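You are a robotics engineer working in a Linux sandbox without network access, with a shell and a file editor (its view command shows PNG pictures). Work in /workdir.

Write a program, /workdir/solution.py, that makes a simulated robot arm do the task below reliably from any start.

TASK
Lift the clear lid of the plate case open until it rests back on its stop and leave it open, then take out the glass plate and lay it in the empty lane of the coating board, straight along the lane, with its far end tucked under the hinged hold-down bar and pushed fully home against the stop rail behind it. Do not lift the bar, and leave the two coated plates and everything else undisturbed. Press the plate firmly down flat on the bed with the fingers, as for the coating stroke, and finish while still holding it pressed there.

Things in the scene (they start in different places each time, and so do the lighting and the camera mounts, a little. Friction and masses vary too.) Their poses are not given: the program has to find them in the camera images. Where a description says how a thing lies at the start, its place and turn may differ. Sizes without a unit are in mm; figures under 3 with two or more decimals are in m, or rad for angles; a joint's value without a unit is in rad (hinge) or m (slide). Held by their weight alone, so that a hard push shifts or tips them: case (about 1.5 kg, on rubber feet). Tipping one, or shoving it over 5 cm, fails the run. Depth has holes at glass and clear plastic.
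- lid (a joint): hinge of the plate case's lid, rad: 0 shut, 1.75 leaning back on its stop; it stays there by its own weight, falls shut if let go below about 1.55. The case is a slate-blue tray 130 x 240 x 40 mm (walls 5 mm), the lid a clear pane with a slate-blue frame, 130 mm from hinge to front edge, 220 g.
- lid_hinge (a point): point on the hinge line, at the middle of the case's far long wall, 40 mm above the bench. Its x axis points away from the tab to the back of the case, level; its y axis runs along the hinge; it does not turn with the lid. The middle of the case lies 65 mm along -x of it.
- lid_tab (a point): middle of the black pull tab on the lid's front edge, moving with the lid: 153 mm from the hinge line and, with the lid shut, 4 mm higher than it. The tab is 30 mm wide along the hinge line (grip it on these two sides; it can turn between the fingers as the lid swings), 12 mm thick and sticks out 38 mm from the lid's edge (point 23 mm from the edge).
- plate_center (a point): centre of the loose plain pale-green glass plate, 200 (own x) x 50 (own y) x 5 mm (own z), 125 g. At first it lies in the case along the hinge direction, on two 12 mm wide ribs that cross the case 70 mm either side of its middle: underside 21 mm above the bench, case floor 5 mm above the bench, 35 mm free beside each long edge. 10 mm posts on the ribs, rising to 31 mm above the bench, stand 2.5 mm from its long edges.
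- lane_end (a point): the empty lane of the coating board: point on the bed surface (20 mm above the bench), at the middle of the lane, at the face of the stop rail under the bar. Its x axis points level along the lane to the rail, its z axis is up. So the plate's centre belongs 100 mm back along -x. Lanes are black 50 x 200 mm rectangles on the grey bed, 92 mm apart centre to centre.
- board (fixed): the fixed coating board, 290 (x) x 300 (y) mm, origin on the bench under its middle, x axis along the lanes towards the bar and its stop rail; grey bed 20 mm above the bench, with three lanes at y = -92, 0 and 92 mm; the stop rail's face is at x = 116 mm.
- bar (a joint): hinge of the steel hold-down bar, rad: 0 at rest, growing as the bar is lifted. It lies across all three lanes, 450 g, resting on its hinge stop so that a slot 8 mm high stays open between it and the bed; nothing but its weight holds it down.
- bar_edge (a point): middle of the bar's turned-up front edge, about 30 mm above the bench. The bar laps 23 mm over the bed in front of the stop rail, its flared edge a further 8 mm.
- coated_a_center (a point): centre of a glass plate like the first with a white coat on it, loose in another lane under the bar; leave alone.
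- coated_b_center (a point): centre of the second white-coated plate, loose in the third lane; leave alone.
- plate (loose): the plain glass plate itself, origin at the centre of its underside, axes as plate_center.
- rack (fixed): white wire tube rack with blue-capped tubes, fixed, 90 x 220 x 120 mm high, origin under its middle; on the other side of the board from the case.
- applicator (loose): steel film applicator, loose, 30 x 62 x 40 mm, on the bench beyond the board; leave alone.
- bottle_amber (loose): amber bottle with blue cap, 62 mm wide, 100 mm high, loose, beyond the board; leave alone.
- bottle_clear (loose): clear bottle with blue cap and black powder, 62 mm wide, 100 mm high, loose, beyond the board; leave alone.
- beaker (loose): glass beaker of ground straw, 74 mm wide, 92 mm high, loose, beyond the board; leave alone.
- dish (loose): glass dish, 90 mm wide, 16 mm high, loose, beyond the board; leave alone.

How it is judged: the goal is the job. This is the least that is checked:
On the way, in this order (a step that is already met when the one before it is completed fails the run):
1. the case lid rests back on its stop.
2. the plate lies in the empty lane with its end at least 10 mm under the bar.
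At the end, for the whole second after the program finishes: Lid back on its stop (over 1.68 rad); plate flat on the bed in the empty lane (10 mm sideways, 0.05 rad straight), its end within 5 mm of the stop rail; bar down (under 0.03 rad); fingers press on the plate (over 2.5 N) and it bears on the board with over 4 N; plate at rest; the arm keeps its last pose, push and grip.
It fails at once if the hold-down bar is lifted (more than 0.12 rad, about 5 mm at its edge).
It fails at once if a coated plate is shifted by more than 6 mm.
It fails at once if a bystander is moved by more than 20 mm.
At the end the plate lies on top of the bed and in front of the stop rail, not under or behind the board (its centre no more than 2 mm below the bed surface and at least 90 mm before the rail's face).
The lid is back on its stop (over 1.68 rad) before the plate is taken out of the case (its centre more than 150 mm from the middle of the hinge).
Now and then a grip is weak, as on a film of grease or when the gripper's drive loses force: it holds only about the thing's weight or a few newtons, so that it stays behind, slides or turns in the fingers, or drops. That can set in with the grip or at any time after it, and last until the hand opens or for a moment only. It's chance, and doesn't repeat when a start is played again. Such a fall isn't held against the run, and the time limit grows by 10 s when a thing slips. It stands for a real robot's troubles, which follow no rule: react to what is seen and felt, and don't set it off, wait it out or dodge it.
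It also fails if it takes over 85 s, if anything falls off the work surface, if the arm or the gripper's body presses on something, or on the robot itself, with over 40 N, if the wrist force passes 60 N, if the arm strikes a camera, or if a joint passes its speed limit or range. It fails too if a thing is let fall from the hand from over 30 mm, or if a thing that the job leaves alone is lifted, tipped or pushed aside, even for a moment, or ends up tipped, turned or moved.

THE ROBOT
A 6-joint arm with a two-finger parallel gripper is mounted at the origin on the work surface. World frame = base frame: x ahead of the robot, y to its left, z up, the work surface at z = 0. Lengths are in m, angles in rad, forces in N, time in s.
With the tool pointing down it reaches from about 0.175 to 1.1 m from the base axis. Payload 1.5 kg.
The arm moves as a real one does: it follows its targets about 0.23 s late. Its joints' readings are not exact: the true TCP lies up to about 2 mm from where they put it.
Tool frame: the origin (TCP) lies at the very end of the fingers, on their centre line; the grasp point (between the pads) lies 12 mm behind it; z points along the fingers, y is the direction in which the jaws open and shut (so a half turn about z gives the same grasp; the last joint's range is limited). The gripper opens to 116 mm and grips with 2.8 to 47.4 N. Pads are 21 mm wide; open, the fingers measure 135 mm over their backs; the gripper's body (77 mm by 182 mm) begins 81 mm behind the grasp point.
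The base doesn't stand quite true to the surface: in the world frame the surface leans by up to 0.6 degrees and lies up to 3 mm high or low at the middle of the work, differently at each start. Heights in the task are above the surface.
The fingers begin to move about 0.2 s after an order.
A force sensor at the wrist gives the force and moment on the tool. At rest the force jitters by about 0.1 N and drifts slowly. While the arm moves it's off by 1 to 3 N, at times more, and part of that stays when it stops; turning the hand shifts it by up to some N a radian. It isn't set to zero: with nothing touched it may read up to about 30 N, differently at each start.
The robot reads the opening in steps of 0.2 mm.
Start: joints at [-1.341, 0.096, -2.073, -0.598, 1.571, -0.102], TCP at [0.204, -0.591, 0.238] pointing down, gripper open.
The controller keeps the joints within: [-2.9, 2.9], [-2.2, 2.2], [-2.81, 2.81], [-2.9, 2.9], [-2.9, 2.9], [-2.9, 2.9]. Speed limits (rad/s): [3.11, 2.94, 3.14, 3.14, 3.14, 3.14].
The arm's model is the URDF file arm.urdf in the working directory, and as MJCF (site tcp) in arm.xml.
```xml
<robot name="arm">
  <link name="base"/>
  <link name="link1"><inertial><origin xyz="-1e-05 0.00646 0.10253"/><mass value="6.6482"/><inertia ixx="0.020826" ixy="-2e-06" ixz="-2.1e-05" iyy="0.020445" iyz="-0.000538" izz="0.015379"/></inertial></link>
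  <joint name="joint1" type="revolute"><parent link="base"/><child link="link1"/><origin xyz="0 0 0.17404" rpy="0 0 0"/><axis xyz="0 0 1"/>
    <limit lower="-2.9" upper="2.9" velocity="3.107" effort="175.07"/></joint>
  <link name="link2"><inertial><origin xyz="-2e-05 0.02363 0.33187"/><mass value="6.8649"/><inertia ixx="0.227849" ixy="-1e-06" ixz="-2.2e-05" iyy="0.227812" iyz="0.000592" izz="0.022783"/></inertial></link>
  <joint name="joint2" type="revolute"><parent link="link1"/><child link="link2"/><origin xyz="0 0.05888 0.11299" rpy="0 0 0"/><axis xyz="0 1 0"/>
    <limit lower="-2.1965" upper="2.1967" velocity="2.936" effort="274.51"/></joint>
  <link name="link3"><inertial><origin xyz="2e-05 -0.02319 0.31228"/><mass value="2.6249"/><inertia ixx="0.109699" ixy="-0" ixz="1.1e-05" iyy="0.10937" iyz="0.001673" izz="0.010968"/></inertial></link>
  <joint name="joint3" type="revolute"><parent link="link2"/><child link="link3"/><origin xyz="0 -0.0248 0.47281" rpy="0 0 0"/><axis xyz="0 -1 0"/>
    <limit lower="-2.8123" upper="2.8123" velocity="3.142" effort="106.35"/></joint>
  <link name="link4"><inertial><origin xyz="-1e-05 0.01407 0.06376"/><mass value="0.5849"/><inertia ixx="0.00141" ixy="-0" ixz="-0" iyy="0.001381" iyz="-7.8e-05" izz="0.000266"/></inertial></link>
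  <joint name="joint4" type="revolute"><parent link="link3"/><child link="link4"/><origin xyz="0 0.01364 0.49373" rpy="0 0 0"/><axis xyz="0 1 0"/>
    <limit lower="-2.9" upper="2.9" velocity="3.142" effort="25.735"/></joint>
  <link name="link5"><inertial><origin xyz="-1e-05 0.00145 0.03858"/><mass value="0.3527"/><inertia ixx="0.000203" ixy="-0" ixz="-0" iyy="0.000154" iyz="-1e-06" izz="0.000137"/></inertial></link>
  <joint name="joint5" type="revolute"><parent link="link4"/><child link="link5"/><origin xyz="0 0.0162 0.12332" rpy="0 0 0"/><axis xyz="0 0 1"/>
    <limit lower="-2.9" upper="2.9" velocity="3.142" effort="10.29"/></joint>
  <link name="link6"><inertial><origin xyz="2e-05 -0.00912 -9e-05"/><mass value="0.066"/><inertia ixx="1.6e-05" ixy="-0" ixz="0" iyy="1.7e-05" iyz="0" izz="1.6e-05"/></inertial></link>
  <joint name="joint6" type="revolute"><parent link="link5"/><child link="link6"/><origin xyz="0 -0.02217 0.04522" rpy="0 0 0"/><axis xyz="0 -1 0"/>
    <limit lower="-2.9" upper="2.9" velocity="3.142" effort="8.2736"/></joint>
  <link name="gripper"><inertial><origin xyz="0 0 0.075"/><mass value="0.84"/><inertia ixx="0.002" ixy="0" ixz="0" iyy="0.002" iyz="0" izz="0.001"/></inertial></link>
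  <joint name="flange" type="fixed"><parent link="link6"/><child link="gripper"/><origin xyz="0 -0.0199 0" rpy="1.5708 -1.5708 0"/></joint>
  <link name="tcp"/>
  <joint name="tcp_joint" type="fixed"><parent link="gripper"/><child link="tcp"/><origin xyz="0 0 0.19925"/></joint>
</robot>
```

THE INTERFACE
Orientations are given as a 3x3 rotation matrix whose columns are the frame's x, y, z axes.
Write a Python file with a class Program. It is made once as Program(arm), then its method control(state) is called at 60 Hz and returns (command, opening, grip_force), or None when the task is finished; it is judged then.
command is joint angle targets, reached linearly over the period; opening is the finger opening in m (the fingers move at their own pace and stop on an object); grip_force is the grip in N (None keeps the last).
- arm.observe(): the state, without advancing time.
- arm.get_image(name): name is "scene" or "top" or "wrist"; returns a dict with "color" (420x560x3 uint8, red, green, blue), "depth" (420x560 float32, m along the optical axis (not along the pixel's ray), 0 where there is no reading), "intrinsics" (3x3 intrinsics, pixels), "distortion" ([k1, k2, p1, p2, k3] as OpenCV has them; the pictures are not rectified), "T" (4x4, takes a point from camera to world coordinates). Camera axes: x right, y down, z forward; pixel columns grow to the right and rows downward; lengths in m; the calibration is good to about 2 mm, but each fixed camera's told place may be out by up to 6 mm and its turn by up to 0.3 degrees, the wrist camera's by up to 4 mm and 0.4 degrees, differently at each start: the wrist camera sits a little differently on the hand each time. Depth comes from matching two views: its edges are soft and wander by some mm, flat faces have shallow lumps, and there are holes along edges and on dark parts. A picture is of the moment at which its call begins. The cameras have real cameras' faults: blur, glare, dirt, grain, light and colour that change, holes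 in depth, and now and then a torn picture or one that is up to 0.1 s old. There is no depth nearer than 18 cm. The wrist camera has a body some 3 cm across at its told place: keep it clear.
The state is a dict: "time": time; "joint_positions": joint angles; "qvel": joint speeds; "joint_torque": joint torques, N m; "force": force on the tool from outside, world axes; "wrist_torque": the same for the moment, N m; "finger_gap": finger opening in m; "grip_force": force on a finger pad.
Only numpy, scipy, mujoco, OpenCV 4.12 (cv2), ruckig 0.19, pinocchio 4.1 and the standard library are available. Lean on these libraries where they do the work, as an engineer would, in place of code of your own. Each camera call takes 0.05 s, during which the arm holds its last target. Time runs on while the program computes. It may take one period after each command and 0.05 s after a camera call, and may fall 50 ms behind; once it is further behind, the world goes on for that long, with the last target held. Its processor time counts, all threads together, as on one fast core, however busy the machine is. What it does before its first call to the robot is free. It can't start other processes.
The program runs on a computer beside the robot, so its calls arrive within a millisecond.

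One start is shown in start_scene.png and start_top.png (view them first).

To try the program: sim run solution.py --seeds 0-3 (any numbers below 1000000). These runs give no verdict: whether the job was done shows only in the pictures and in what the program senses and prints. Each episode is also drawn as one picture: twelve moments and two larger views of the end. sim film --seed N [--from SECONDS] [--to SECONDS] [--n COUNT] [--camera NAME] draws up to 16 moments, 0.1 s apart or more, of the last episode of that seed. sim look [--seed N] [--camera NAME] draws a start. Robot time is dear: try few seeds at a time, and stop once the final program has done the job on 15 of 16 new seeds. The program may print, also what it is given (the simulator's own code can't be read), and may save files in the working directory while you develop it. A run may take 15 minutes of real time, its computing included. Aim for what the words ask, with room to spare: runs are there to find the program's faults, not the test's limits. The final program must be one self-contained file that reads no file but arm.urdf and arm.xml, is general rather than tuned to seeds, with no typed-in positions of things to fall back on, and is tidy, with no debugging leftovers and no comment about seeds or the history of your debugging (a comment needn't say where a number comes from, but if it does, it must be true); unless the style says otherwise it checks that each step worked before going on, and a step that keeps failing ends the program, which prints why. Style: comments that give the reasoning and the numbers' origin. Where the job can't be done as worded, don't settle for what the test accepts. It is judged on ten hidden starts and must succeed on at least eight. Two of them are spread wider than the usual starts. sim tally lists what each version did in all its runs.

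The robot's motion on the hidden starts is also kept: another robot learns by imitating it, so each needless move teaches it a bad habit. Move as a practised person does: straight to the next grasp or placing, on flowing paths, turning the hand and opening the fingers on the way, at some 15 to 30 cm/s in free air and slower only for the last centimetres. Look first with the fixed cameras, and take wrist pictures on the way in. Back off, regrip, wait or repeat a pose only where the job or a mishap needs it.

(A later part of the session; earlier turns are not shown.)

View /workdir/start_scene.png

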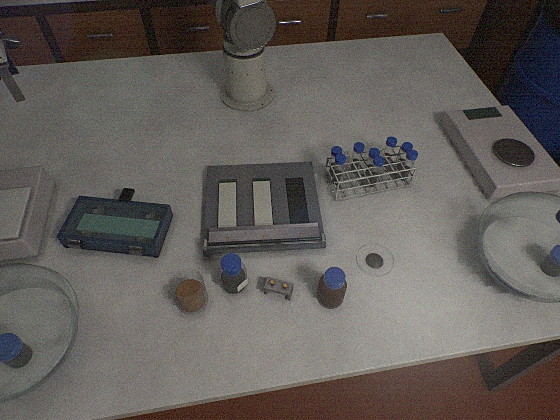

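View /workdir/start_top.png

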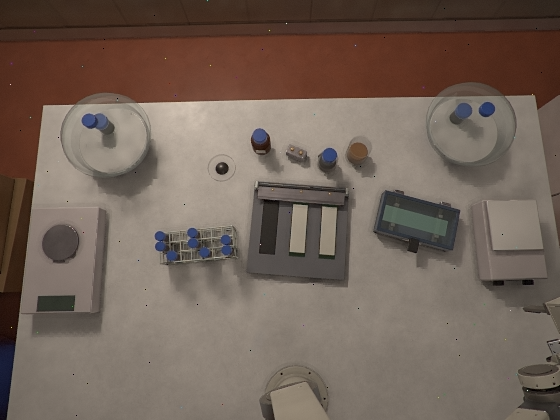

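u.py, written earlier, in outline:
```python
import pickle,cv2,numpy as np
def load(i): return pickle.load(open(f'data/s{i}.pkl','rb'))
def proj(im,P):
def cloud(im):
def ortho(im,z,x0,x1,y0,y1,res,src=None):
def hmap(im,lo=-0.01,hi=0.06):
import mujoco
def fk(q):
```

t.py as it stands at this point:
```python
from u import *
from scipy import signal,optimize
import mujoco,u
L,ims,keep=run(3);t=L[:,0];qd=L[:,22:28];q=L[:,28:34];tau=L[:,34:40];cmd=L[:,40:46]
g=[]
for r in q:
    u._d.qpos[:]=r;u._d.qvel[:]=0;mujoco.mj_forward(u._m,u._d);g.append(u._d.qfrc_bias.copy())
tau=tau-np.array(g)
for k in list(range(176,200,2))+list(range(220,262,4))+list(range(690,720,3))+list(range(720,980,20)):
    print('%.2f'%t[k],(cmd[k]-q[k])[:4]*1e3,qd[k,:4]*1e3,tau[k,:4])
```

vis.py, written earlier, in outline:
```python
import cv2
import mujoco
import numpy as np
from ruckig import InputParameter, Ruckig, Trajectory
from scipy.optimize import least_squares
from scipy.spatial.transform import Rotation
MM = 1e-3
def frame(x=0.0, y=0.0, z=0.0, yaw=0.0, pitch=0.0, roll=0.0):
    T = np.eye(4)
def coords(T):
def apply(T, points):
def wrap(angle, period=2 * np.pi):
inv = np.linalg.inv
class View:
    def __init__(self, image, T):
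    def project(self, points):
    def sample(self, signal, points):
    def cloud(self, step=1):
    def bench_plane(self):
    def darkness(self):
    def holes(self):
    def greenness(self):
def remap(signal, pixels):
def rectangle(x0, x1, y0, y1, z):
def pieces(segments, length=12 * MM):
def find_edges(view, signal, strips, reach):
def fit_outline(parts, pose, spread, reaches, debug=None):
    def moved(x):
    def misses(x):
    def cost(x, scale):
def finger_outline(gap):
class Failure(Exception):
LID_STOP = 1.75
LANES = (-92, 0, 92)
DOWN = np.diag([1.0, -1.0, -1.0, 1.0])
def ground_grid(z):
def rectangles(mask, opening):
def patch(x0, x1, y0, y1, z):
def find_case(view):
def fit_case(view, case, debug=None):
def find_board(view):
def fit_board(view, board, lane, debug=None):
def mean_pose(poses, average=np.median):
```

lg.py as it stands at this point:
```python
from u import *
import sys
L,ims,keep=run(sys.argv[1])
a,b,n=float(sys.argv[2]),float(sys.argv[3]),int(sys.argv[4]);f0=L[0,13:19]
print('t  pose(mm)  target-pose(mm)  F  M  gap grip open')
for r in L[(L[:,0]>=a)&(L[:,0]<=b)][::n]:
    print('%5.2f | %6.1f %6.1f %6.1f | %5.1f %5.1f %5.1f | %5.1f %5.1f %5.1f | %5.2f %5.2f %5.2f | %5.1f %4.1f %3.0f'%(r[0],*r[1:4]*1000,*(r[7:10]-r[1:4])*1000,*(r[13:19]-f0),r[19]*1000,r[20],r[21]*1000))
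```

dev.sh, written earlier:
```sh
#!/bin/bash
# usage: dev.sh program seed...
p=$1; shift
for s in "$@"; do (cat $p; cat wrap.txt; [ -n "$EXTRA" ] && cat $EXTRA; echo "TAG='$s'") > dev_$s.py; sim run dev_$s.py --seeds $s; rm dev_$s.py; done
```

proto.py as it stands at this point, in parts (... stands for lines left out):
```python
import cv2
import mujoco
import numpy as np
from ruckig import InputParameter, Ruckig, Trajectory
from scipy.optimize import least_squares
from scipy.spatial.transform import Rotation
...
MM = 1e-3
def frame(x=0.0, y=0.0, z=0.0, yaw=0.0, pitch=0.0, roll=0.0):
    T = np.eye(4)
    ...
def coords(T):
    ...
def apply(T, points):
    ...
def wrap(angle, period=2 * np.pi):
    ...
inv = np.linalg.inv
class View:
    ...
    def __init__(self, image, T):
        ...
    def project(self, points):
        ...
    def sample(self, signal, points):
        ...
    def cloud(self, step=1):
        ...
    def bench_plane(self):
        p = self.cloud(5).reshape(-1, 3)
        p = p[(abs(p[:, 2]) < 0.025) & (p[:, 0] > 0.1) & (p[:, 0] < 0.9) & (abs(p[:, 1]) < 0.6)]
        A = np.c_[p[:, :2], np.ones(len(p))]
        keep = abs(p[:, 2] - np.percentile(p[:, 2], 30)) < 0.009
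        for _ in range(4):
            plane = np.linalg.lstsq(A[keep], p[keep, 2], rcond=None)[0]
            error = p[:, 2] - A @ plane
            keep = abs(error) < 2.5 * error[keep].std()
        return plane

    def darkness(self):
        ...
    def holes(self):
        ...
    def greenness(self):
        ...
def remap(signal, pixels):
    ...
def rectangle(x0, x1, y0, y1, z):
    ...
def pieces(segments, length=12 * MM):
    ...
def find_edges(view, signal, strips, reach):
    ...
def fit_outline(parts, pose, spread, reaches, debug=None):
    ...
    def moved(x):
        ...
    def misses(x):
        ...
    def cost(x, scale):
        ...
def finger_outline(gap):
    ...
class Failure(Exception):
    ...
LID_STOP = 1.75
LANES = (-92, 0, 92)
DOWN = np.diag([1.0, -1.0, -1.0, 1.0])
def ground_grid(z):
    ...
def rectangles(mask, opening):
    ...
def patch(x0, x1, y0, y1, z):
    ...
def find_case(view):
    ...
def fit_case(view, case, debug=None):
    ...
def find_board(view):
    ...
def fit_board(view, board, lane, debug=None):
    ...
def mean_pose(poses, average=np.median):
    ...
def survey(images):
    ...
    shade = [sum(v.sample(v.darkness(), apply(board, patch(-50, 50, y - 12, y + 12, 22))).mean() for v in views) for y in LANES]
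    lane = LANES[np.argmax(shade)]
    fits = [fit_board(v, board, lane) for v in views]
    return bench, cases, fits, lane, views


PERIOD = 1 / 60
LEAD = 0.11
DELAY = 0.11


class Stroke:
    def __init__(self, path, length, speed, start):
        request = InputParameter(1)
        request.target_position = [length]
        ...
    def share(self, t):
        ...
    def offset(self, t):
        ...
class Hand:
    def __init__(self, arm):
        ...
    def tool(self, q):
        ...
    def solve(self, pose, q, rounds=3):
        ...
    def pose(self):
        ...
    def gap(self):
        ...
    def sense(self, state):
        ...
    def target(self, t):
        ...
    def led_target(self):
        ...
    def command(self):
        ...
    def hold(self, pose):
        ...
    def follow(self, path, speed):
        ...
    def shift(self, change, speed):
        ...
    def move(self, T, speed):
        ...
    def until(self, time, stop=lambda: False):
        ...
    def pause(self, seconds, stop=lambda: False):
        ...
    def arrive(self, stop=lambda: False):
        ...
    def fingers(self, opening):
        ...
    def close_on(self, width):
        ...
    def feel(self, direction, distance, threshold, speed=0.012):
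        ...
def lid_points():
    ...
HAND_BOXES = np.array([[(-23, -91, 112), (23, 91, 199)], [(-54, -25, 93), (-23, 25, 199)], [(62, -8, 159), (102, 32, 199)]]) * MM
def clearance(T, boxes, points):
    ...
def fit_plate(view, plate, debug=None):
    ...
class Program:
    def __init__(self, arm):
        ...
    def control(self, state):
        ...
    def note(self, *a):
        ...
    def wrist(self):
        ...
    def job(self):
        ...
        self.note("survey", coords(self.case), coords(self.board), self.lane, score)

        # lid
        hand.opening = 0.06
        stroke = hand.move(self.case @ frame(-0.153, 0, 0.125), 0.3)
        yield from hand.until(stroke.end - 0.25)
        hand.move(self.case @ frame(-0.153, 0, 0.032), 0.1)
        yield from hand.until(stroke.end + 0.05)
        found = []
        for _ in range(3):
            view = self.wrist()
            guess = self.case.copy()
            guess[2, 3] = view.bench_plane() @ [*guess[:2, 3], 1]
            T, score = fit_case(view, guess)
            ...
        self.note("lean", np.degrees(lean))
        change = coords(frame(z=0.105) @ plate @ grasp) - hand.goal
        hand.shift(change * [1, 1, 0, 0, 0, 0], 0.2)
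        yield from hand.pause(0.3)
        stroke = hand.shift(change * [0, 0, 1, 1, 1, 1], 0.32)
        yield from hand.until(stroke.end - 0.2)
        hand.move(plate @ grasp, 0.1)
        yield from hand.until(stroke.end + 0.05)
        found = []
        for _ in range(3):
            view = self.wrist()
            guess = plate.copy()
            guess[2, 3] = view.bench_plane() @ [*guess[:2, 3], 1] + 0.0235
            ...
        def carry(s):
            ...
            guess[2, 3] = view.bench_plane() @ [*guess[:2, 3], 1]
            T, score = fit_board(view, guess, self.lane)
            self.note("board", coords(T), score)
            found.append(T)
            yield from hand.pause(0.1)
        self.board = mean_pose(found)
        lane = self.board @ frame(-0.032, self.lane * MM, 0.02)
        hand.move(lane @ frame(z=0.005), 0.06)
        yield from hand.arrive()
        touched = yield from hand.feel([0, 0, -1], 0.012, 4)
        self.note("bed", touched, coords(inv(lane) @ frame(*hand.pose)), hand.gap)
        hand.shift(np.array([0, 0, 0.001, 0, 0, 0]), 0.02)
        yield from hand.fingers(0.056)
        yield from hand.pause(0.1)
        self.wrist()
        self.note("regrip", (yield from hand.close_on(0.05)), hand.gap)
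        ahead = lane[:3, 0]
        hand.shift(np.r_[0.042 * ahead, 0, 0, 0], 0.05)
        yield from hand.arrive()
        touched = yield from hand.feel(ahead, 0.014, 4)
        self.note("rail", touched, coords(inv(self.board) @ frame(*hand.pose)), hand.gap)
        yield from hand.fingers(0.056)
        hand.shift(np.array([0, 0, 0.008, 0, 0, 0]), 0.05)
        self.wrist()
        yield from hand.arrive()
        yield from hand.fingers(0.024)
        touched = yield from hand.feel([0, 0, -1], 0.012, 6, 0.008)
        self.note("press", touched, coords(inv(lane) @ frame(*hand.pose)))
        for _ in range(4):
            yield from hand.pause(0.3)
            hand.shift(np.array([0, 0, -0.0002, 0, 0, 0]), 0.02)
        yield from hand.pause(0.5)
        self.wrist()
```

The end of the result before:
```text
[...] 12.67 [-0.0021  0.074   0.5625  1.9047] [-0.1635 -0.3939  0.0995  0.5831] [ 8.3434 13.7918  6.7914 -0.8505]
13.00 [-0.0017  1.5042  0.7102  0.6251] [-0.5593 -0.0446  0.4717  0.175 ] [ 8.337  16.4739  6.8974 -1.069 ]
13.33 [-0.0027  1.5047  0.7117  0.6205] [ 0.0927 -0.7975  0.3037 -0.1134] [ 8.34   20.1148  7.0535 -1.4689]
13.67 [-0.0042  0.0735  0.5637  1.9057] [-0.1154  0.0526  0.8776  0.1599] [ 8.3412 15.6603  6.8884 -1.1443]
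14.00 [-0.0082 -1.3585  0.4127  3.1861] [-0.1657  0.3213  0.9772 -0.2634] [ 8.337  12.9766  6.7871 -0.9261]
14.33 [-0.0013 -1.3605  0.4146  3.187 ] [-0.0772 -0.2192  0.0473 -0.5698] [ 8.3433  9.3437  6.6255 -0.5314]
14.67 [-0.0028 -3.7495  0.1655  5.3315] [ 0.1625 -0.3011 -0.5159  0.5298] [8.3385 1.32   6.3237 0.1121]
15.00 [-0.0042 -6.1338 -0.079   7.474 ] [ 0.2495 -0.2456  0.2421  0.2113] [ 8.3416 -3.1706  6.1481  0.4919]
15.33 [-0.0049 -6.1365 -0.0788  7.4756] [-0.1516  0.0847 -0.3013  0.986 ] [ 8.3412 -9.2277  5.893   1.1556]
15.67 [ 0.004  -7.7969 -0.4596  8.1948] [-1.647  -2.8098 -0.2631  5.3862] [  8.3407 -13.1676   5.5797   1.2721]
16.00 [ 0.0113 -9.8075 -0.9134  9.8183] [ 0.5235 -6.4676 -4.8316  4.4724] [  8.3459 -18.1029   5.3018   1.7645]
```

```bash
cd /workdir; python3 - <<'E'
s=open('proto.py').read()
s=s.replace("LEAD = 0.11\nDELAY = 0.11","LEAD = 0.0\nDELAY = 0.35")
s=s.replace("""        hand.move(lane @ frame(z=0.005), 0.06)
        yield from hand.arrive()
        touched = yield from hand.feel([0, 0, -1], 0.012, 4)
        self.note("bed", touched, coords(inv(lane) @ frame(*hand.pose)), hand.gap)
        hand.shift(np.array([0, 0, 0.001, 0, 0, 0]), 0.02)
""","""        hand.move(lane @ frame(z=0.002), 0.06)
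        yield from hand.arrive()
""").replace("hand.feel([0, 0, -1], 0.012, 6, 0.008)","hand.feel([0, 0, -1], 0.012, 3, 0.003)").replace("np.array([0, 0, 0.008, 0, 0, 0])","np.array([0, 0, 0.006, 0, 0, 0])")
s=s.replace("stroke.end + 0.05","stroke.end + 0.2").replace("""        for _ in range(4):
            yield from hand.pause(0.3)
            hand.shift(np.array([0, 0, -0.0002, 0, 0, 0]), 0.02)
""","")
open('proto.py','w').write(s)
E
./dev.sh proto.py 0; cat > t.py <<'E'
from u import *
L,ims,keep=run(0);W=[i for i in ims if i[0]=='wrist'];print([round(w[1]['time'],2) for w in W])
def t(k):
    im=W[k][2];c=np.clip(im['color'][...,::-1]*1.2,0,255).astype(np.uint8).copy();h=hmap(im)
    e=cv2.Canny((im['depth']==0).astype(np.uint8)*255,50,100)>0;c2=c.copy();c2[e]=(0,0,255);return np.hstack([c,c2])[:345]
ks=[1,5,6,9,10,13,14,15]
cv2.imwrite('a.png',np.vstack([np.hstack([t(a),t(b)]) for a,b in zip(ks[::2],ks[1::2])]))
E
python3 t.py
```

View /workdir/a.png

```text
seed 0: ran (24.47 s, 0.17 s of it while the program computed)
  peaks (forces smoothed over 0.04 s; joint_speed as a share of its limit): {'wrist_N': 14.87, 'joint_speed': 0.49}
  printed:
    0.32 survey [ 0.5256  0.4131  0.     -0.1617  0.      0.    ] [ 0.5409 -0.0099  0.     -0.1383  0.      0.    ] 0 1.0
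    4.55 case [ 0.5218  0.4145 -0.0036 -0.1523  0.      0.    ] 0.537
    4.65 case [ 0.5219  0.4148 -0.0037 -0.152   0.      0.    ] 0.463
    4.75 case [ 0.5217  0.4142 -0.0037 -0.1509  0.      0.    ] 0.5
    6.28 tab True 0.03
    8.38 lid up 0.03
    8.72 lean 7.5
    10.77 plate [-0.0663 -0.0029  0.0232  1.58    0.      0.    ] 1.0
    10.87 plate [-0.0662 -0.0029  0.0232  1.5818  0.      0.    ] 1.0
    10.97 plate [-0.0663 -0.0026  0.0231  1.5794  0.      0.    ] 1.0
    12.58 plate grip True 0.0497
    15.82 board [ 0.5397 -0.0079 -0.0034 -0.1279  0.      0.    ] 0.5581
    15.92 board [ 0.5397 -0.0079 -0.0034 -0.1278  0.      0.    ] 0.5465
    16.02 board [ 0.5397 -0.008  -0.0034 -0.128   0.      0.    ] 0.5465
    17.68 regrip True 0.0491
    19.92 rail True [ 0.0141 -0.0003  0.0216  0.0003 -0.0031 -0.0002] 0.0497
    22.62 press True [ 0.0461 -0.0002  0.0049  0.0003  0.      0.0002]
seed 0 drawn, picture: /workdir/pics/film_40_0.png
1 run
[0.27, 4.55, 4.65, 4.75, 5.67, 8.38, 10.77, 10.87, 10.97, 12.05, 15.82, 15.92, 16.02, 17.25, 20.22, 23.12]
```

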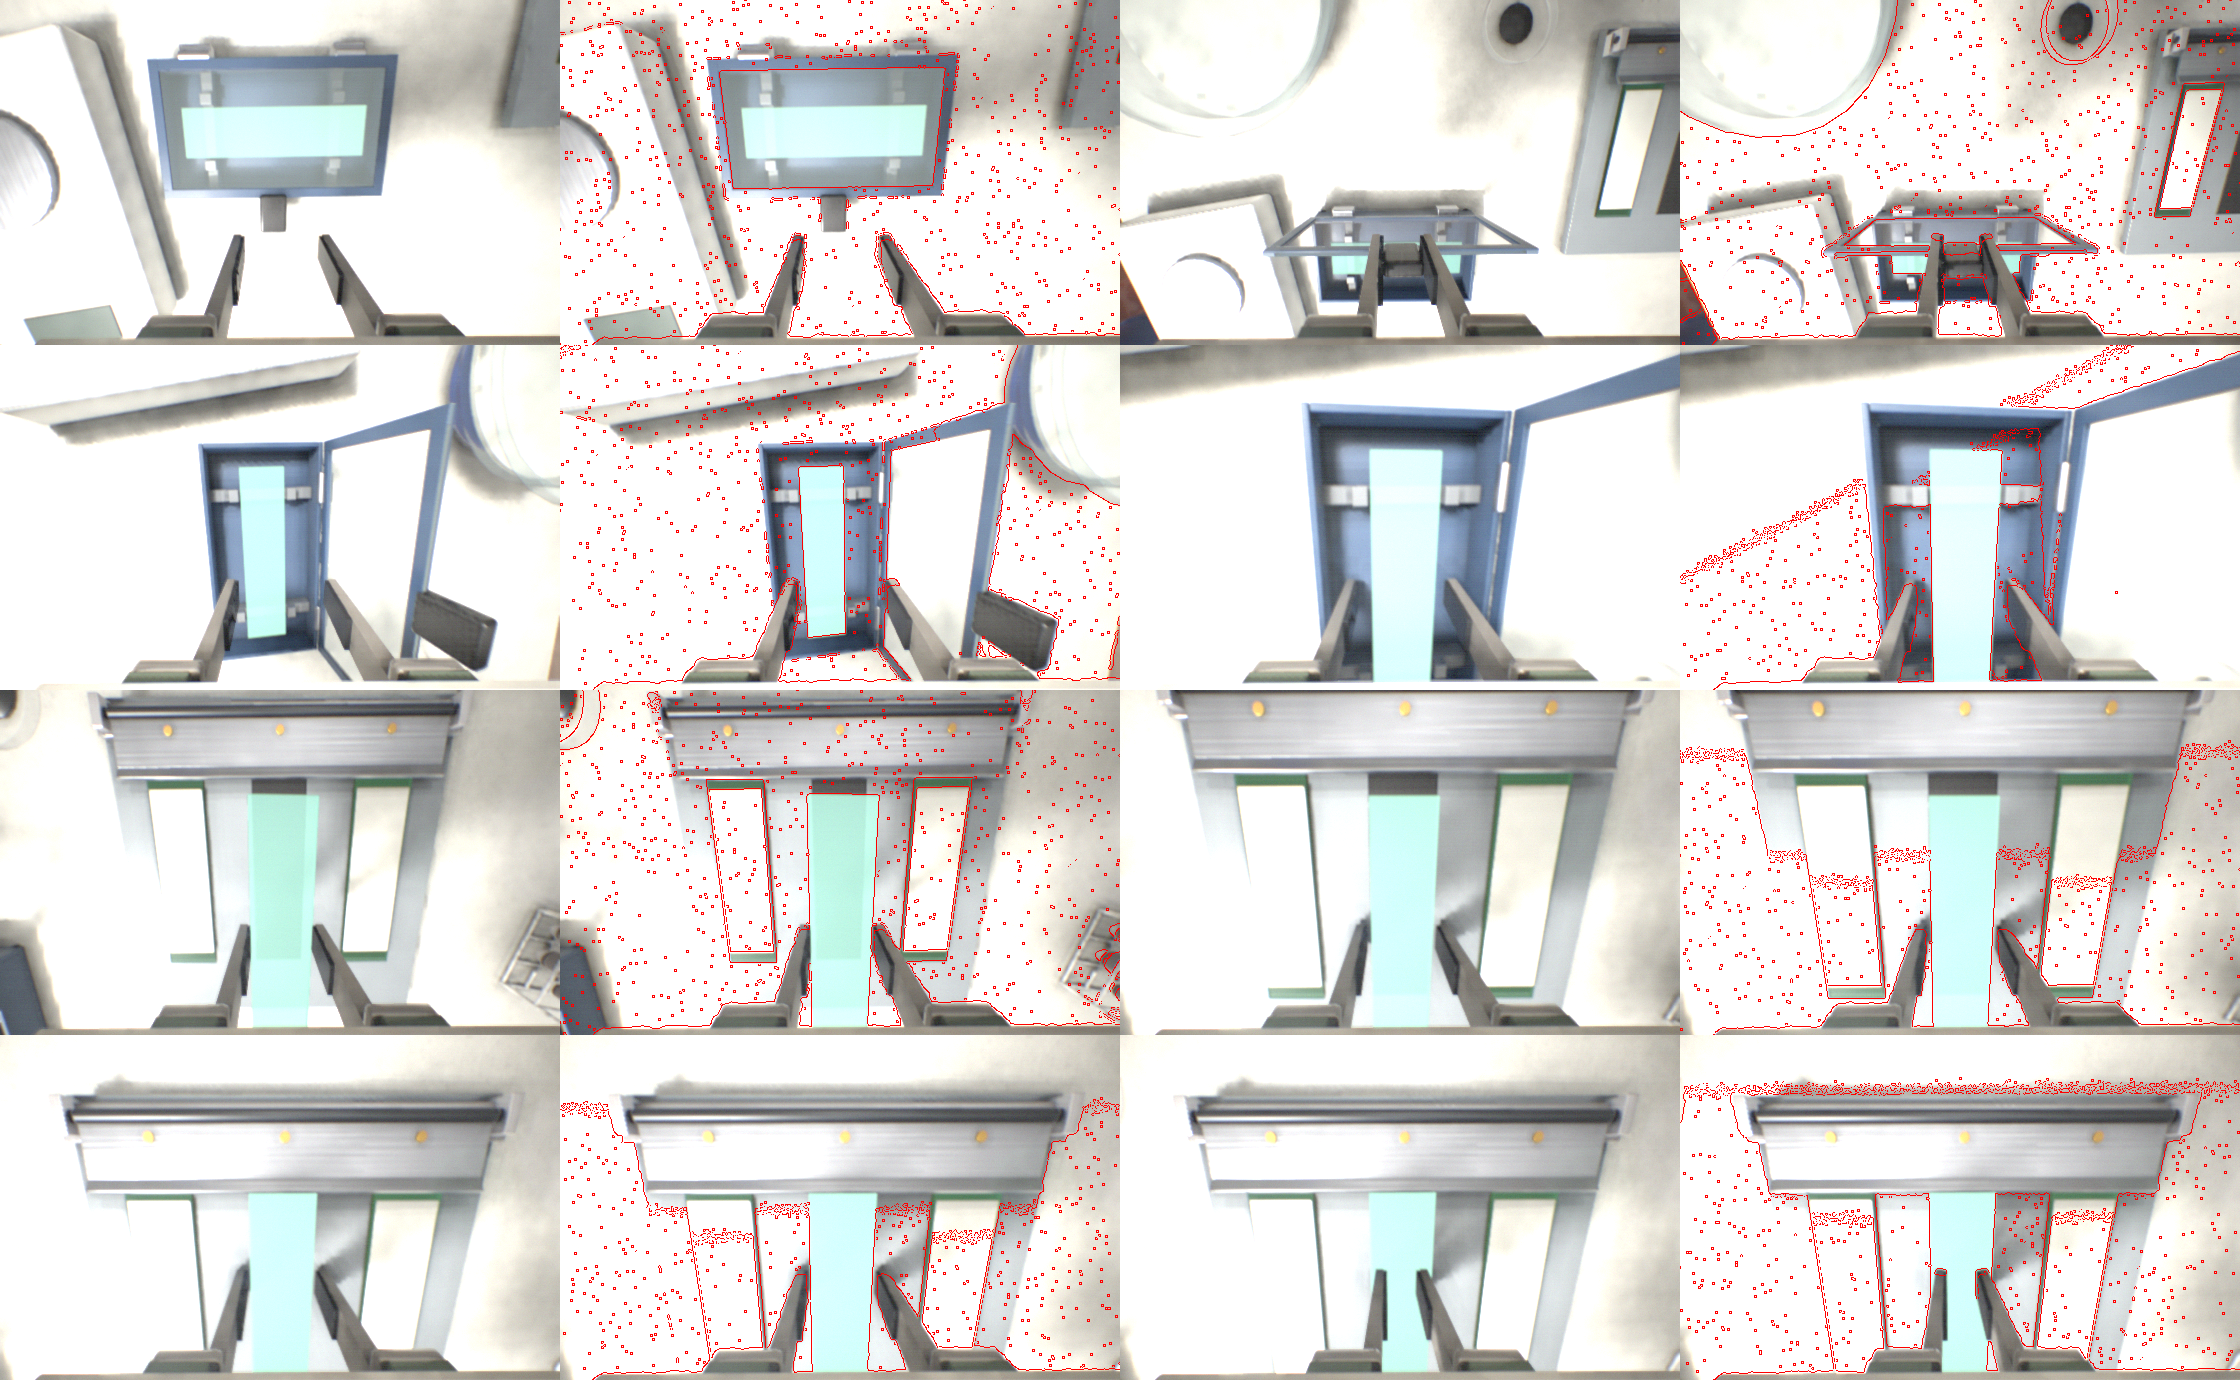

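```bash
cd /workdir; cat > t.py <<'E'
from u import *
from vis import *
def edge(v,sig,T,a,b,reach=6):
    st=apply(T,pieces(np.array([[a,b]])*MM));f,n,at=find_edges(v,sig,st,reach)
    d=np.array(b,float)-a;d/=np.linalg.norm(d);out=T[:3,:3]@np.array([d[1],-d[0],0])
    p=v.project(st[:,2]);s=((v.project(st[:,2]+out*MM)-p)*n).sum(1)
    return np.median(((at-(p*n).sum(1))/s)[f]) if f.any() else np.nan
for tag in(0,3):
  L,ims,keep=run(tag);W=[i[2] for i in ims if i[0]=='wrist']
  V=lambda k:View(W[k],inv(keep['bench'])@W[k]['T']@keep['mount'])
  for k in(1,3):
    v=V(k);print('pane',[round(edge(v,v.holes(),keep['case'],*(s/MM)),1) for s in rectangle(-120,-10,-110,110,46)],
      'frame',[round(edge(v,v.darkness(),keep['case'],*(s/MM)),1) for s in rectangle(-130,0,-120,120,46)],
      'tab',[round(edge(v,v.darkness(),keep['case'],*(s/MM)),1) for s in rectangle(-168,-135,-15,15,50)])
    P=apply(inv(keep['case']),v.cloud());m=(abs(P[...,0]+65)<50)&(abs(abs(P[...,1])-114)<2);print('  frame z',np.median(P[m][:,2]))
  for k in(10,12,13):
    v=V(k);B=keep['board'];lane=keep['lane']
    for y in LANES:
      if y==lane: print(k,'black',[round(edge(v,v.darkness(),B,*(s/MM)),1) for s in rectangle(72,85,y-25,y+25,20)],'bar',edge(v,v.darkness(),B,[85,y-20,30],[85,y+20,30]),'plate',[round(edge(v,v.greenness(),B,*(s/MM)),1) for s in rectangle(-10,68,y-25,y+25,25)])
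      else: print(k,'coat',[round(edge(v,-v.darkness(),B,*(s/MM)),1) for s in rectangle(-74,76,y-23.5,y+23.5,25.5)],'hole',[round(edge(v,-v.holes(),B,*(s/MM)),1) for s in rectangle(-74,76,y-23.5,y+23.5,25.5)],'outer',[round(edge(v,v.holes(),B,*(s/MM)),1) for s in rectangle(-84,85,y-25,y+25,25)],'bar',edge(v,v.holes(),B,[85,y-20,30],[85,y+20,30]))
    print('  bed',[round(edge(v,v.darkness(),B,*(s/MM)),1) for s in rectangle(-145,80,-150,150,20)])
    P=apply(inv(B),v.cloud());m=(abs(P[...,0])<70)&(abs(abs(P[...,1])-46)<10)|(abs(P[...,0])<70)&(abs(abs(P[...,1])-135)<8);print('  bed z',np.median(P[m][:,2]))
E
python3 t.py | sed 's/np.float64//g'; python3 lg.py 0 16.5 24 5
```

```text
pane [(-2.9), (-0.3), (-0.5), (-1.5)] frame [(-2.1), (-0.0), (0.2), (-1.1)] tab [(-2.0), nan, (0.8), (-2.5)]
  frame z nan
pane [(-3.0), (-0.3), (-0.5), (-1.5)] frame [(-2.2), (0.1), (0.2), (-1.2)] tab [(-2.2), nan, (0.6), (-2.7)]
  frame z nan
10 coat [(-0.9), (0.5), (0.5), (-0.0)] hole [(-1.1), (0.5), (-0.0), (-1.0)] outer [(-0.4), (-1.3), (1.5), (1.4)] bar -2.0237155182500146
10 black [(-0.3), (0.3), (-0.4), (-0.6)] bar -1.2534894141503186 plate [nan, (4.5), (3.8), nan]
10 coat [(0.6), (0.5), (-0.8), (0.1)] hole [(0.3), (0.2), (-1.6), (-1.3)] outer [(1.4), (-1.4), (-0.8), (1.4)] bar -2.0672619007045254
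  bed [(0.4), (4.4), (-1.5), (-0.9)]
  bed z nan
12 coat [(-0.9), (0.6), (0.5), (-0.0)] hole [(-1.1), (0.4), (-0.0), (-0.9)] outer [(-0.4), (-1.2), (1.5), (1.5)] bar -1.9721524300847235
12 black [(-0.4), (0.6), (-0.4), (-2.2)] bar -0.8760306227759445 plate [nan, nan, (2.1), nan]
12 coat [(0.6), (0.6), (-0.9), (0.1)] hole [(0.3), (0.3), (-1.6), (-0.9)] outer [(1.6), (-1.4), (-0.9), (1.4)] bar -2.1684030823721474
  bed [(-0.1), (4.4), (-1.6), (-1.3)]
  bed z nan
13 coat [(-0.9), (0.7), (0.5), (-0.3)] hole [(-1.1), nan, (-0.0), (-1.6)] outer [(-0.6), nan, (1.9), (1.0)] bar nan
13 black [(-0.4), (1.2), (-0.3), (0.5)] bar -0.5744938662069048 plate [(1.1), (3.5), (-0.7), nan]
13 coat [(0.8), (0.7), (-0.8), (-0.2)] hole [(0.4), nan, (-1.6), (-1.7)] outer [(1.8), nan, (-1.1), (1.0)] bar nan
  bed [(-1.2), nan, (-1.8), nan]
  bed z nan
t  pose(mm)  target-pose(mm)  F  M  gap grip open
16.50 |  508.9   -5.4   27.6 |  -1.0   1.6  -9.0 |  -7.0  -2.5  -1.7 | -0.22  0.14 -0.04 |  49.4  8.0  30
16.58 |  508.5   -5.4   22.9 |  -0.5   1.6  -4.4 |  -7.4  -2.6  -1.9 | -0.23  0.14 -0.05 |  49.4  8.0  30
16.67 |  508.5   -5.4   20.7 |  -0.6   1.6  -2.1 |  -7.3  -2.4  -1.6 | -0.23  0.15 -0.05 |  49.4  8.0  30
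16.75 |  508.8   -5.5   20.0 |  -0.9   1.6  -1.5 |  -7.4  -2.4  -1.6 | -0.23  0.15 -0.04 |  49.4  8.0  30
16.83 |  509.1   -5.5   19.9 |  -1.1   1.7  -1.3 |  -7.2  -2.5  -1.7 | -0.23  0.14 -0.05 |  49.4  8.0  30
16.92 |  509.2   -5.5   19.8 |  -1.3   1.7  -1.3 |  -7.1  -2.7  -1.5 | -0.24  0.14 -0.04 |  49.4  8.0  56
17.00 |  509.2   -5.5   19.7 |  -1.3   1.7  -1.1 |  -7.1  -2.8  -1.5 | -0.24  0.15 -0.05 |  49.4  8.0  56
17.08 |  509.3   -5.3   19.6 |  -1.3   1.5  -1.0 |  -6.9  -2.8   0.5 | -0.23  0.13 -0.05 |  51.0  0.0  56
17.17 |  509.4   -4.8   19.6 |  -1.4   1.0  -1.0 |  -7.2  -2.7   0.2 | -0.23  0.15 -0.04 |  55.1  0.0  56
17.30 |  509.3   -4.3   19.4 |  -1.4   0.4  -0.8 |  -7.5  -2.7  -0.0 | -0.23  0.14 -0.05 |  55.9  0.0  30
17.38 |  509.3   -4.1   19.3 |  -1.3   0.3  -0.8 |  -7.0  -3.0  -0.0 | -0.23  0.14 -0.04 |  55.9  0.0  30
17.47 |  509.2   -4.0   19.3 |  -1.3   0.2  -0.7 |  -7.2  -3.2  -0.1 | -0.25  0.14 -0.05 |  56.1  0.0  30
17.55 |  509.2   -4.0   19.3 |  -1.3   0.2  -0.7 |  -7.1  -3.0  -0.2 | -0.25  0.15 -0.04 |  53.1  0.0  30
17.63 |  509.2   -3.9   19.2 |  -1.3   0.1  -0.7 |  -7.2  -2.9  -0.2 | -0.26  0.14 -0.04 |  49.1  8.0  30
17.72 |  509.2   -3.9   19.2 |  -1.2   0.1  -0.7 |  -7.5  -2.6  -0.2 | -0.27  0.14 -0.04 |  49.1  8.0  30
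17.80 |  509.2   -3.9   19.2 |   0.0  -0.1  -0.7 |  -7.3  -2.7   0.1 | -0.25  0.15 -0.05 |  49.1  8.0  30
17.88 |  509.2   -3.9   19.2 |   3.7  -0.5  -0.6 |  -7.6  -2.9   2.9 | -0.24  0.21 -0.05 |  49.2  8.0  30
17.97 |  509.2   -3.9   18.9 |   7.8  -1.1  -0.4 |  -8.3  -2.7  14.1 | -0.19  0.37 -0.05 |  49.4  8.0  30
18.05 |  509.8   -4.0   18.5 |  11.3  -1.5   0.0 | -10.4  -2.3  16.0 | -0.09  0.82 -0.05 |  49.6  8.0  30
18.13 |  512.7   -4.4   18.6 |  12.6  -1.7   0.0 |  -9.5  -2.4   8.5 | -0.15  0.54 -0.04 |  49.6  8.0  30
18.22 |  516.5   -4.9   18.6 |  12.9  -1.7   0.0 | -10.0  -3.1  10.8 | -0.15  0.64 -0.03 |  49.6  8.0  30
18.30 |  520.6   -5.5   18.6 |  13.0  -1.6   0.0 |  -8.7  -2.6  10.6 | -0.15  0.60 -0.04 |  49.6  8.0  30
18.38 |  524.6   -6.1   18.6 |  13.1  -1.6  -0.0 |  -8.9  -2.1  11.1 | -0.14  0.61 -0.04 |  49.6  8.0  30
18.47 |  528.7   -6.6   18.6 |  13.1  -1.6  -0.0 |  -9.3  -2.4  10.3 | -0.14  0.61 -0.04 |  49.6  8.0  30
18.55 |  532.9   -7.2   18.6 |  13.1  -1.5  -0.0 |  -9.8  -2.2  10.9 | -0.14  0.63 -0.04 |  49.6  8.0  30
18.63 |  537.0   -7.8   18.6 |  12.0  -1.4  -0.0 |  -9.6  -2.0  10.2 | -0.15  0.62 -0.04 |  49.6  8.0  30
18.72 |  541.0   -8.3   18.6 |   8.6  -0.9  -0.1 |  -9.4  -2.4  10.4 | -0.15  0.61 -0.03 |  49.6  8.0  30
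18.80 |  544.2   -8.8   18.6 |   5.4  -0.4  -0.1 |  -9.2  -2.0  10.0 | -0.15  0.57 -0.03 |  49.6  8.0  30
18.88 |  546.1   -9.0   18.6 |   3.5  -0.2  -0.1 |  -8.8  -2.5  10.4 | -0.15  0.58 -0.05 |  49.6  8.0  30
18.97 |  547.1   -9.2   18.6 |   2.5  -0.0  -0.1 |  -9.3  -2.4  10.4 | -0.15  0.59 -0.04 |  49.6  8.0  30
19.05 |  547.5   -9.2   18.6 |   2.1   0.0  -0.1 |  -9.1  -2.7  10.5 | -0.15  0.60 -0.05 |  49.6  8.0  30
19.13 |  547.7   -9.2   18.6 |   2.0   0.0  -0.1 |  -9.1  -2.6  10.5 | -0.15  0.59 -0.04 |  49.6  8.0  30
19.22 |  547.8   -9.3   18.6 |   2.8  -0.1  -0.1 |  -9.3  -2.3  10.6 | -0.14  0.61 -0.04 |  49.6  8.0  30
19.30 |  548.1   -9.3   18.6 |   3.5  -0.2  -0.1 |  -9.7  -2.4  10.6 | -0.14  0.62 -0.04 |  49.6  8.0  30
19.38 |  548.6   -9.4   18.6 |   4.0  -0.2  -0.1 |  -9.7  -2.4  10.4 | -0.15  0.62 -0.04 |  49.6  8.0  30
19.47 |  549.4   -9.5   18.6 |   4.2  -0.2  -0.1 |  -9.7  -2.4  10.5 | -0.14  0.61 -0.04 |  49.6  8.0  30
19.55 |  550.3   -9.6   18.6 |   4.3  -0.2  -0.1 |  -9.3  -2.3  10.4 | -0.14  0.61 -0.04 |  49.6  8.0  30
19.63 |  551.2   -9.7   18.6 |   4.3  -0.2  -0.1 |  -9.3  -1.9  10.8 | -0.14  0.61 -0.04 |  49.6  8.0  30
19.72 |  552.2   -9.9   18.6 |   4.4  -0.2  -0.1 |  -9.6  -2.4  10.9 | -0.14  0.61 -0.04 |  49.6  8.0  30
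19.80 |  553.2  -10.0   18.6 |   4.4  -0.2  -0.1 | -12.9  -1.7  13.6 | -0.04  1.42 -0.03 |  49.6  8.0  30
19.88 |  553.5  -10.0   18.3 |   5.0  -0.3   0.3 | -13.2  -4.6  12.5 | -0.68  1.37 -0.02 |  49.7  8.0  30
19.97 |  553.9  -10.0   18.0 |  -0.3   0.0   0.2 | -14.1  -4.9  13.2 | -0.72  1.65 -0.07 |  49.7  8.0  56
20.05 |  554.0  -10.1   17.9 |  -0.4   0.0   0.3 | -13.5  -4.9  12.9 | -0.73  1.46 -0.03 |  49.7  8.0  56
20.13 |  554.0   -9.9   17.8 |  -0.3  -0.1   0.4 |  -6.3  -1.9   0.3 | -0.13  0.07 -0.05 |  50.2  0.0  56
20.27 |  553.9   -9.9   17.7 |  -0.3  -0.1   0.5 |  -7.4  -2.7   0.0 | -0.23  0.15 -0.05 |  54.8  0.0  56
20.35 |  553.9   -9.9   17.7 |  -0.3  -0.1   2.2 |  -7.1  -2.7   0.2 | -0.24  0.12 -0.05 |  55.9  0.0  56
20.43 |  553.2   -9.8   17.3 |   0.4  -0.2   5.5 |  -6.9  -2.8  -0.0 | -0.24  0.13 -0.05 |  55.9  0.0  56
20.52 |  552.5   -9.7   17.0 |   1.2  -0.3   7.1 |  -7.2  -2.8  -0.2 | -0.23  0.13 -0.06 |  56.1  0.0  56
20.60 |  552.5   -9.7   18.7 |   1.1  -0.3   5.5 |  -6.7  -2.7  -0.1 | -0.22  0.13 -0.04 |  56.1  0.0  56
20.68 |  553.2   -9.8   21.1 |   0.5  -0.2   3.0 |  -6.9  -2.9  -0.2 | -0.24  0.14 -0.05 |  56.1  0.0  56
20.77 |  553.7   -9.8   22.8 |  -0.0  -0.2   1.3 |  -7.4  -2.5   0.1 | -0.23  0.14 -0.05 |  56.1  0.0  56
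20.85 |  553.8   -9.9   23.6 |  -0.2  -0.1   0.5 |  -7.3  -2.9   0.3 | -0.23  0.15 -0.05 |  56.1  0.0  56
20.93 |  553.9   -9.9   23.9 |  -0.2  -0.1   0.3 |  -7.3  -2.8  -0.4 | -0.23  0.15 -0.05 |  56.1  0.0  24
21.02 |  553.8   -9.9   24.0 |  -0.2  -0.1   0.2 |  -7.5  -2.5   0.0 | -0.23  0.15 -0.05 |  56.1  0.0  24
21.10 |  553.8   -9.9   24.1 |  -0.2  -0.1   0.1 |  -7.4  -2.6   0.1 | -0.23  0.15 -0.04 |  56.1  0.0  24
21.18 |  553.8   -9.9   24.1 |  -0.2  -0.1   0.0 |  -7.4  -2.4  -0.1 | -0.22  0.14 -0.04 |  51.5  0.0  24
21.27 |  553.9   -9.9   24.2 |  -0.2  -0.1  -0.0 |  -7.3  -2.5  -0.0 | -0.23  0.14 -0.04 |  41.7  0.0  24
21.35 |  553.9   -9.9   24.2 |  -0.2  -0.1  -0.1 |  -7.3  -2.7  -0.1 | -0.23  0.15 -0.04 |  31.1  0.0  24
21.43 |  553.9   -9.9   24.3 |  -0.2  -0.1  -0.1 |  -7.3  -2.7  -0.1 | -0.22  0.15 -0.05 |  25.3  0.0  24
21.52 |  553.9   -9.9   24.3 |  -0.2  -0.1  -0.3 |  -7.3  -2.6   0.2 | -0.23  0.14 -0.04 |  24.3  0.0  24
21.60 |  553.9   -9.9   24.3 |  -0.2  -0.1  -0.5 |  -7.1  -2.7   0.1 | -0.23  0.14 -0.05 |  24.0  0.0  24
21.68 |  553.9   -9.9   24.3 |  -0.2  -0.1  -0.8 |  -7.2  -2.5  -0.2 | -0.22  0.14 -0.04 |  24.0  0.0  24
21.77 |  553.9   -9.9   24.3 |  -0.2  -0.1  -1.0 |  -7.1  -2.4   0.0 | -0.23  0.15 -0.04 |  24.0  0.0  24
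21.85 |  553.9   -9.9   24.3 |  -0.2  -0.1  -1.3 |  -7.2  -2.6   0.0 | -0.23  0.14 -0.05 |  24.0  0.0  24
21.93 |  553.9   -9.9   24.3 |  -0.2  -0.1  -1.5 |  -7.2  -2.5   0.1 | -0.22  0.14 -0.05 |  24.0  0.0  24
22.02 |  553.9   -9.9   24.3 |  -0.2  -0.1  -1.8 |  -7.2  -2.6  -0.1 | -0.22  0.14 -0.04 |  24.0  0.0  24
22.10 |  553.9   -9.9   24.3 |  -0.2  -0.1  -2.0 |  -7.4  -2.5   0.1 | -0.23  0.14 -0.05 |  24.0  0.0  24
22.18 |  553.9   -9.9   24.3 |  -0.2  -0.1  -2.3 |  -7.4  -2.4  -0.0 | -0.23  0.15 -0.04 |  24.0  0.0  24
22.27 |  553.7   -9.9   23.7 |  -0.0  -0.2  -2.0 |  -7.4  -2.4   0.1 | -0.23  0.15 -0.04 |  24.0  0.0  24
22.35 |  553.8   -9.9   23.1 |  -0.1  -0.1  -1.6 |  -7.2  -2.2  -0.1 | -0.22  0.14 -0.05 |  24.0  0.0  24
22.43 |  553.7   -9.9   22.4 |  -0.0  -0.2  -1.1 |  -7.0  -2.2   0.1 | -0.22  0.14 -0.06 |  24.0  0.0  24
22.52 |  553.6   -9.8   21.8 |   0.1  -0.2  -0.8 |  -7.2  -2.2   0.1 | -0.23  0.14 -0.04 |  24.0  0.0  24
22.60 |  553.7   -9.9   21.5 |   0.0  -0.1  -0.8 |  -9.2  -2.3   3.7 | -0.24  0.60 -0.08 |  24.0  1.8  24
22.68 |  553.7   -9.9   21.5 |  -0.0   0.0   0.0 | -14.4  -1.8  11.0 | -0.22  1.80 -0.16 |  24.0  5.6  24
22.77 |  553.7   -9.9   21.5 |  -0.0   0.0   0.0 | -14.6  -1.9  11.0 | -0.23  1.80 -0.16 |  24.0  5.5  24
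22.85 |  553.7   -9.9   21.5 |  -0.1   0.0   0.0 | -14.5  -1.7  10.9 | -0.22  1.80 -0.16 |  24.0  5.5  24
22.93 |  553.7   -9.9   21.5 |  -0.0   0.0   0.0 | -14.6  -1.7  10.9 | -0.23  1.80 -0.16 |  24.0  5.5  24
23.02 |  553.7   -9.9   21.5 |  -0.0   0.0   0.0 | -14.5  -1.8  11.1 | -0.22  1.80 -0.16 |  24.0  5.5  24
23.10 |  553.7   -9.9   21.5 |  -0.1   0.0   0.0 | -14.6  -1.7  10.9 | -0.23  1.79 -0.16 |  24.0  5.5  24
numpy/_core/fromnumeric.py:3860: RuntimeWarning: Mean of empty slice.
  return _methods._mean(a, axis=axis, dtype=dtype,
numpy/_core/_methods.py:144: RuntimeWarning: invalid value encountered in scalar divide
  ret = ret.dtype.type(ret / rcount)
Traceback (most recent call last):
  File "/workdir/t.py", line 12, in <module>
    v=V(k);print('pane',[round(edge(v,v.holes(),keep['case'],*(s/MM)),1) for s in rectangle(-120,-10,-110,110,46)],
      ~^^^
  File "/workdir/t.py", line 10, in <lambda>
    V=lambda k:View(W[k],inv(keep['bench'])@W[k]['T']@keep['mount'])
                    ~^^^
IndexError: list index out of range
```

```bash
cd /workdir; cat > t.py <<'E'
from u import *
from vis import *
import time
print(mujoco.__version__)
L,ims,keep=run(0);W=[i[2] for i in ims if i[0]=='wrist']
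V=lambda k:View(W[k],inv(keep['bench'])@W[k]['T']@keep['mount'])
def outline(v,T):
    eye=apply(inv(T),v.T[:3,3]);top=rectangle(-100,100,-25,25,2.5);bot=rectangle(-100,100,-25,25,-2.5)
    seen=np.array([eye[1]<-.025,eye[0]>.1,eye[1]>.025,eye[0]<-.1]);return np.where(seen[:,None,None],bot,top)
for k in(6,7,8):
    v=V(k);g=keep['case']@frame(-.065,0,.0235,np.pi/2)
    for sig in(v.holes(),v.greenness()):
        t=time.time();T,s=fit_outline([(v,sig,outline(v,g))],g@frame(.004,.003,.01,.03,.1,.1),[.01,.01,.02,.1,.3,.3],(14,6,3));print(coords(inv(g)@T)*1000,s,time.time()-t)
    print('green',np.percentile(v.sample(v.greenness(),apply(g,patch(-90,90,-20,20,0))),[5,50,95]),np.percentile(v.sample(v.greenness(),apply(g,patch(-50,50,-50,-35,-18))),[5,50,95]))
for i in range(0,32,2):
    d=load(i);bench,cases,fits,lane,views=survey([d['top'][0],d['scene'][0]]);o=[]
    for v,c in zip(views,cases):
        G=v.greenness();o+=[np.median(v.sample(G,apply(c,P))) for P in(patch(-80,-50,-90,90,23),patch(-115,-100,-50,50,15),patch(-260,-200,-90,90,0))]
    print(i,np.round(o,2))
m=mujoco.MjModel.from_xml_string('<mujoco><worldbody><geom type="box" size="1 1 1"/><geom type="box" size="1 1 1"/></worldbody></mujoco>');d=mujoco.MjData(m)
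rng=np.random.default_rng(0);err=[];t=0
from scipy.optimize import lsq_linear
for _ in range(600):
    Ts=[frame(*rng.uniform(-.08,.08,3),*rng.choice([0,0,.1,1.57,.7],3)) for _ in range(2)];hs=rng.uniform(.003,.1,(2,3))
    t0=time.time()
    for j in(0,1): m.geom_size[j]=hs[j];d.geom_xpos[j]=Ts[j][:3,3];d.geom_xmat[j]=Ts[j][:3,:3].ravel()
    a=mujoco.mj_geomDistance(m,d,0,1,.05,None);t+=time.time()-t0
    r=lsq_linear(np.c_[Ts[0][:3,:3],-Ts[1][:3,:3]],Ts[1][:3,3]-Ts[0][:3,3],bounds=(-hs.ravel(),hs.ravel()),method='bvls',tol=1e-14);b=min(.05,np.sqrt(2*r.cost))
    err.append(max(a,0)-b)
print(np.sort(np.abs(err))[-5:],t/600)
E
python3 t.py
```

```text
3.10.0
[-2.8462  1.2264 -0.9194  9.0047  3.8292  0.5877] 1.0 0.02096390724182129
[ -2.649    2.0048   5.5474  13.2439 -29.341  -19.0656] 1.0 0.023411035537719727
green [0.6322 0.6599 0.7041] [0.1616 0.199  0.2441]
[-2.8275  1.1555 -0.7153 10.8192  2.1927 -7.5881] 1.0 0.020632028579711914
[ -2.5397   2.0204   5.3075  13.6179 -27.7816 -17.1116] 1.0 0.023749351501464844
green [0.6352 0.6544 0.7026] [0.1612 0.2045 0.2335]
[-2.5187  1.2164 -0.6671  8.3517  3.6491  6.6483] 1.0 0.020905494689941406
[ -2.4915   2.0025   4.9084  13.1825 -23.9274 -18.0598] 0.9761904761904762 0.024298667907714844
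green [0.6358 0.6579 0.7096] [0.1644 0.2035 0.2299]
0 [0.55 0.15 0.01 0.53 0.21 0.02]
2 [ 0.54  0.08 -0.06  0.53  0.2  -0.02]
4 [ 0.49 -0.13 -0.28  0.51  0.09 -0.16]
6 [ 0.35 -0.04 -0.27  0.5   0.1  -0.08]
8 [ 0.46  0.06 -0.1   0.56  0.15  0.  ]
10 [ 0.36 -0.06 -0.27  0.54  0.23 -0.02]
12 [ 0.37 -0.07 -0.19  0.56  0.17  0.03]
14 [ 0.62  0.27  0.07  0.55  0.17 -0.07]
16 [ 0.36 -0.09 -0.21  0.48  0.14 -0.02]
18 [ 0.43  0.03 -0.11  0.51  0.07 -0.12]
20 [ 0.53  0.13  0.01  0.52  0.09 -0.03]
22 [ 0.42  0.01 -0.16  0.49  0.09 -0.04]
24 [ 0.54  0.16 -0.08  0.55  0.22 -0.07]
26 [ 0.54  0.15 -0.03  0.6   0.24  0.05]
28 [ 0.4   0.02 -0.14  0.64  0.26  0.09]
30 [ 0.59  0.2   0.02  0.58  0.26 -0.02]
[0.025  0.0303 0.0407 0.0424 0.0441] 9.338458379109701e-06
```

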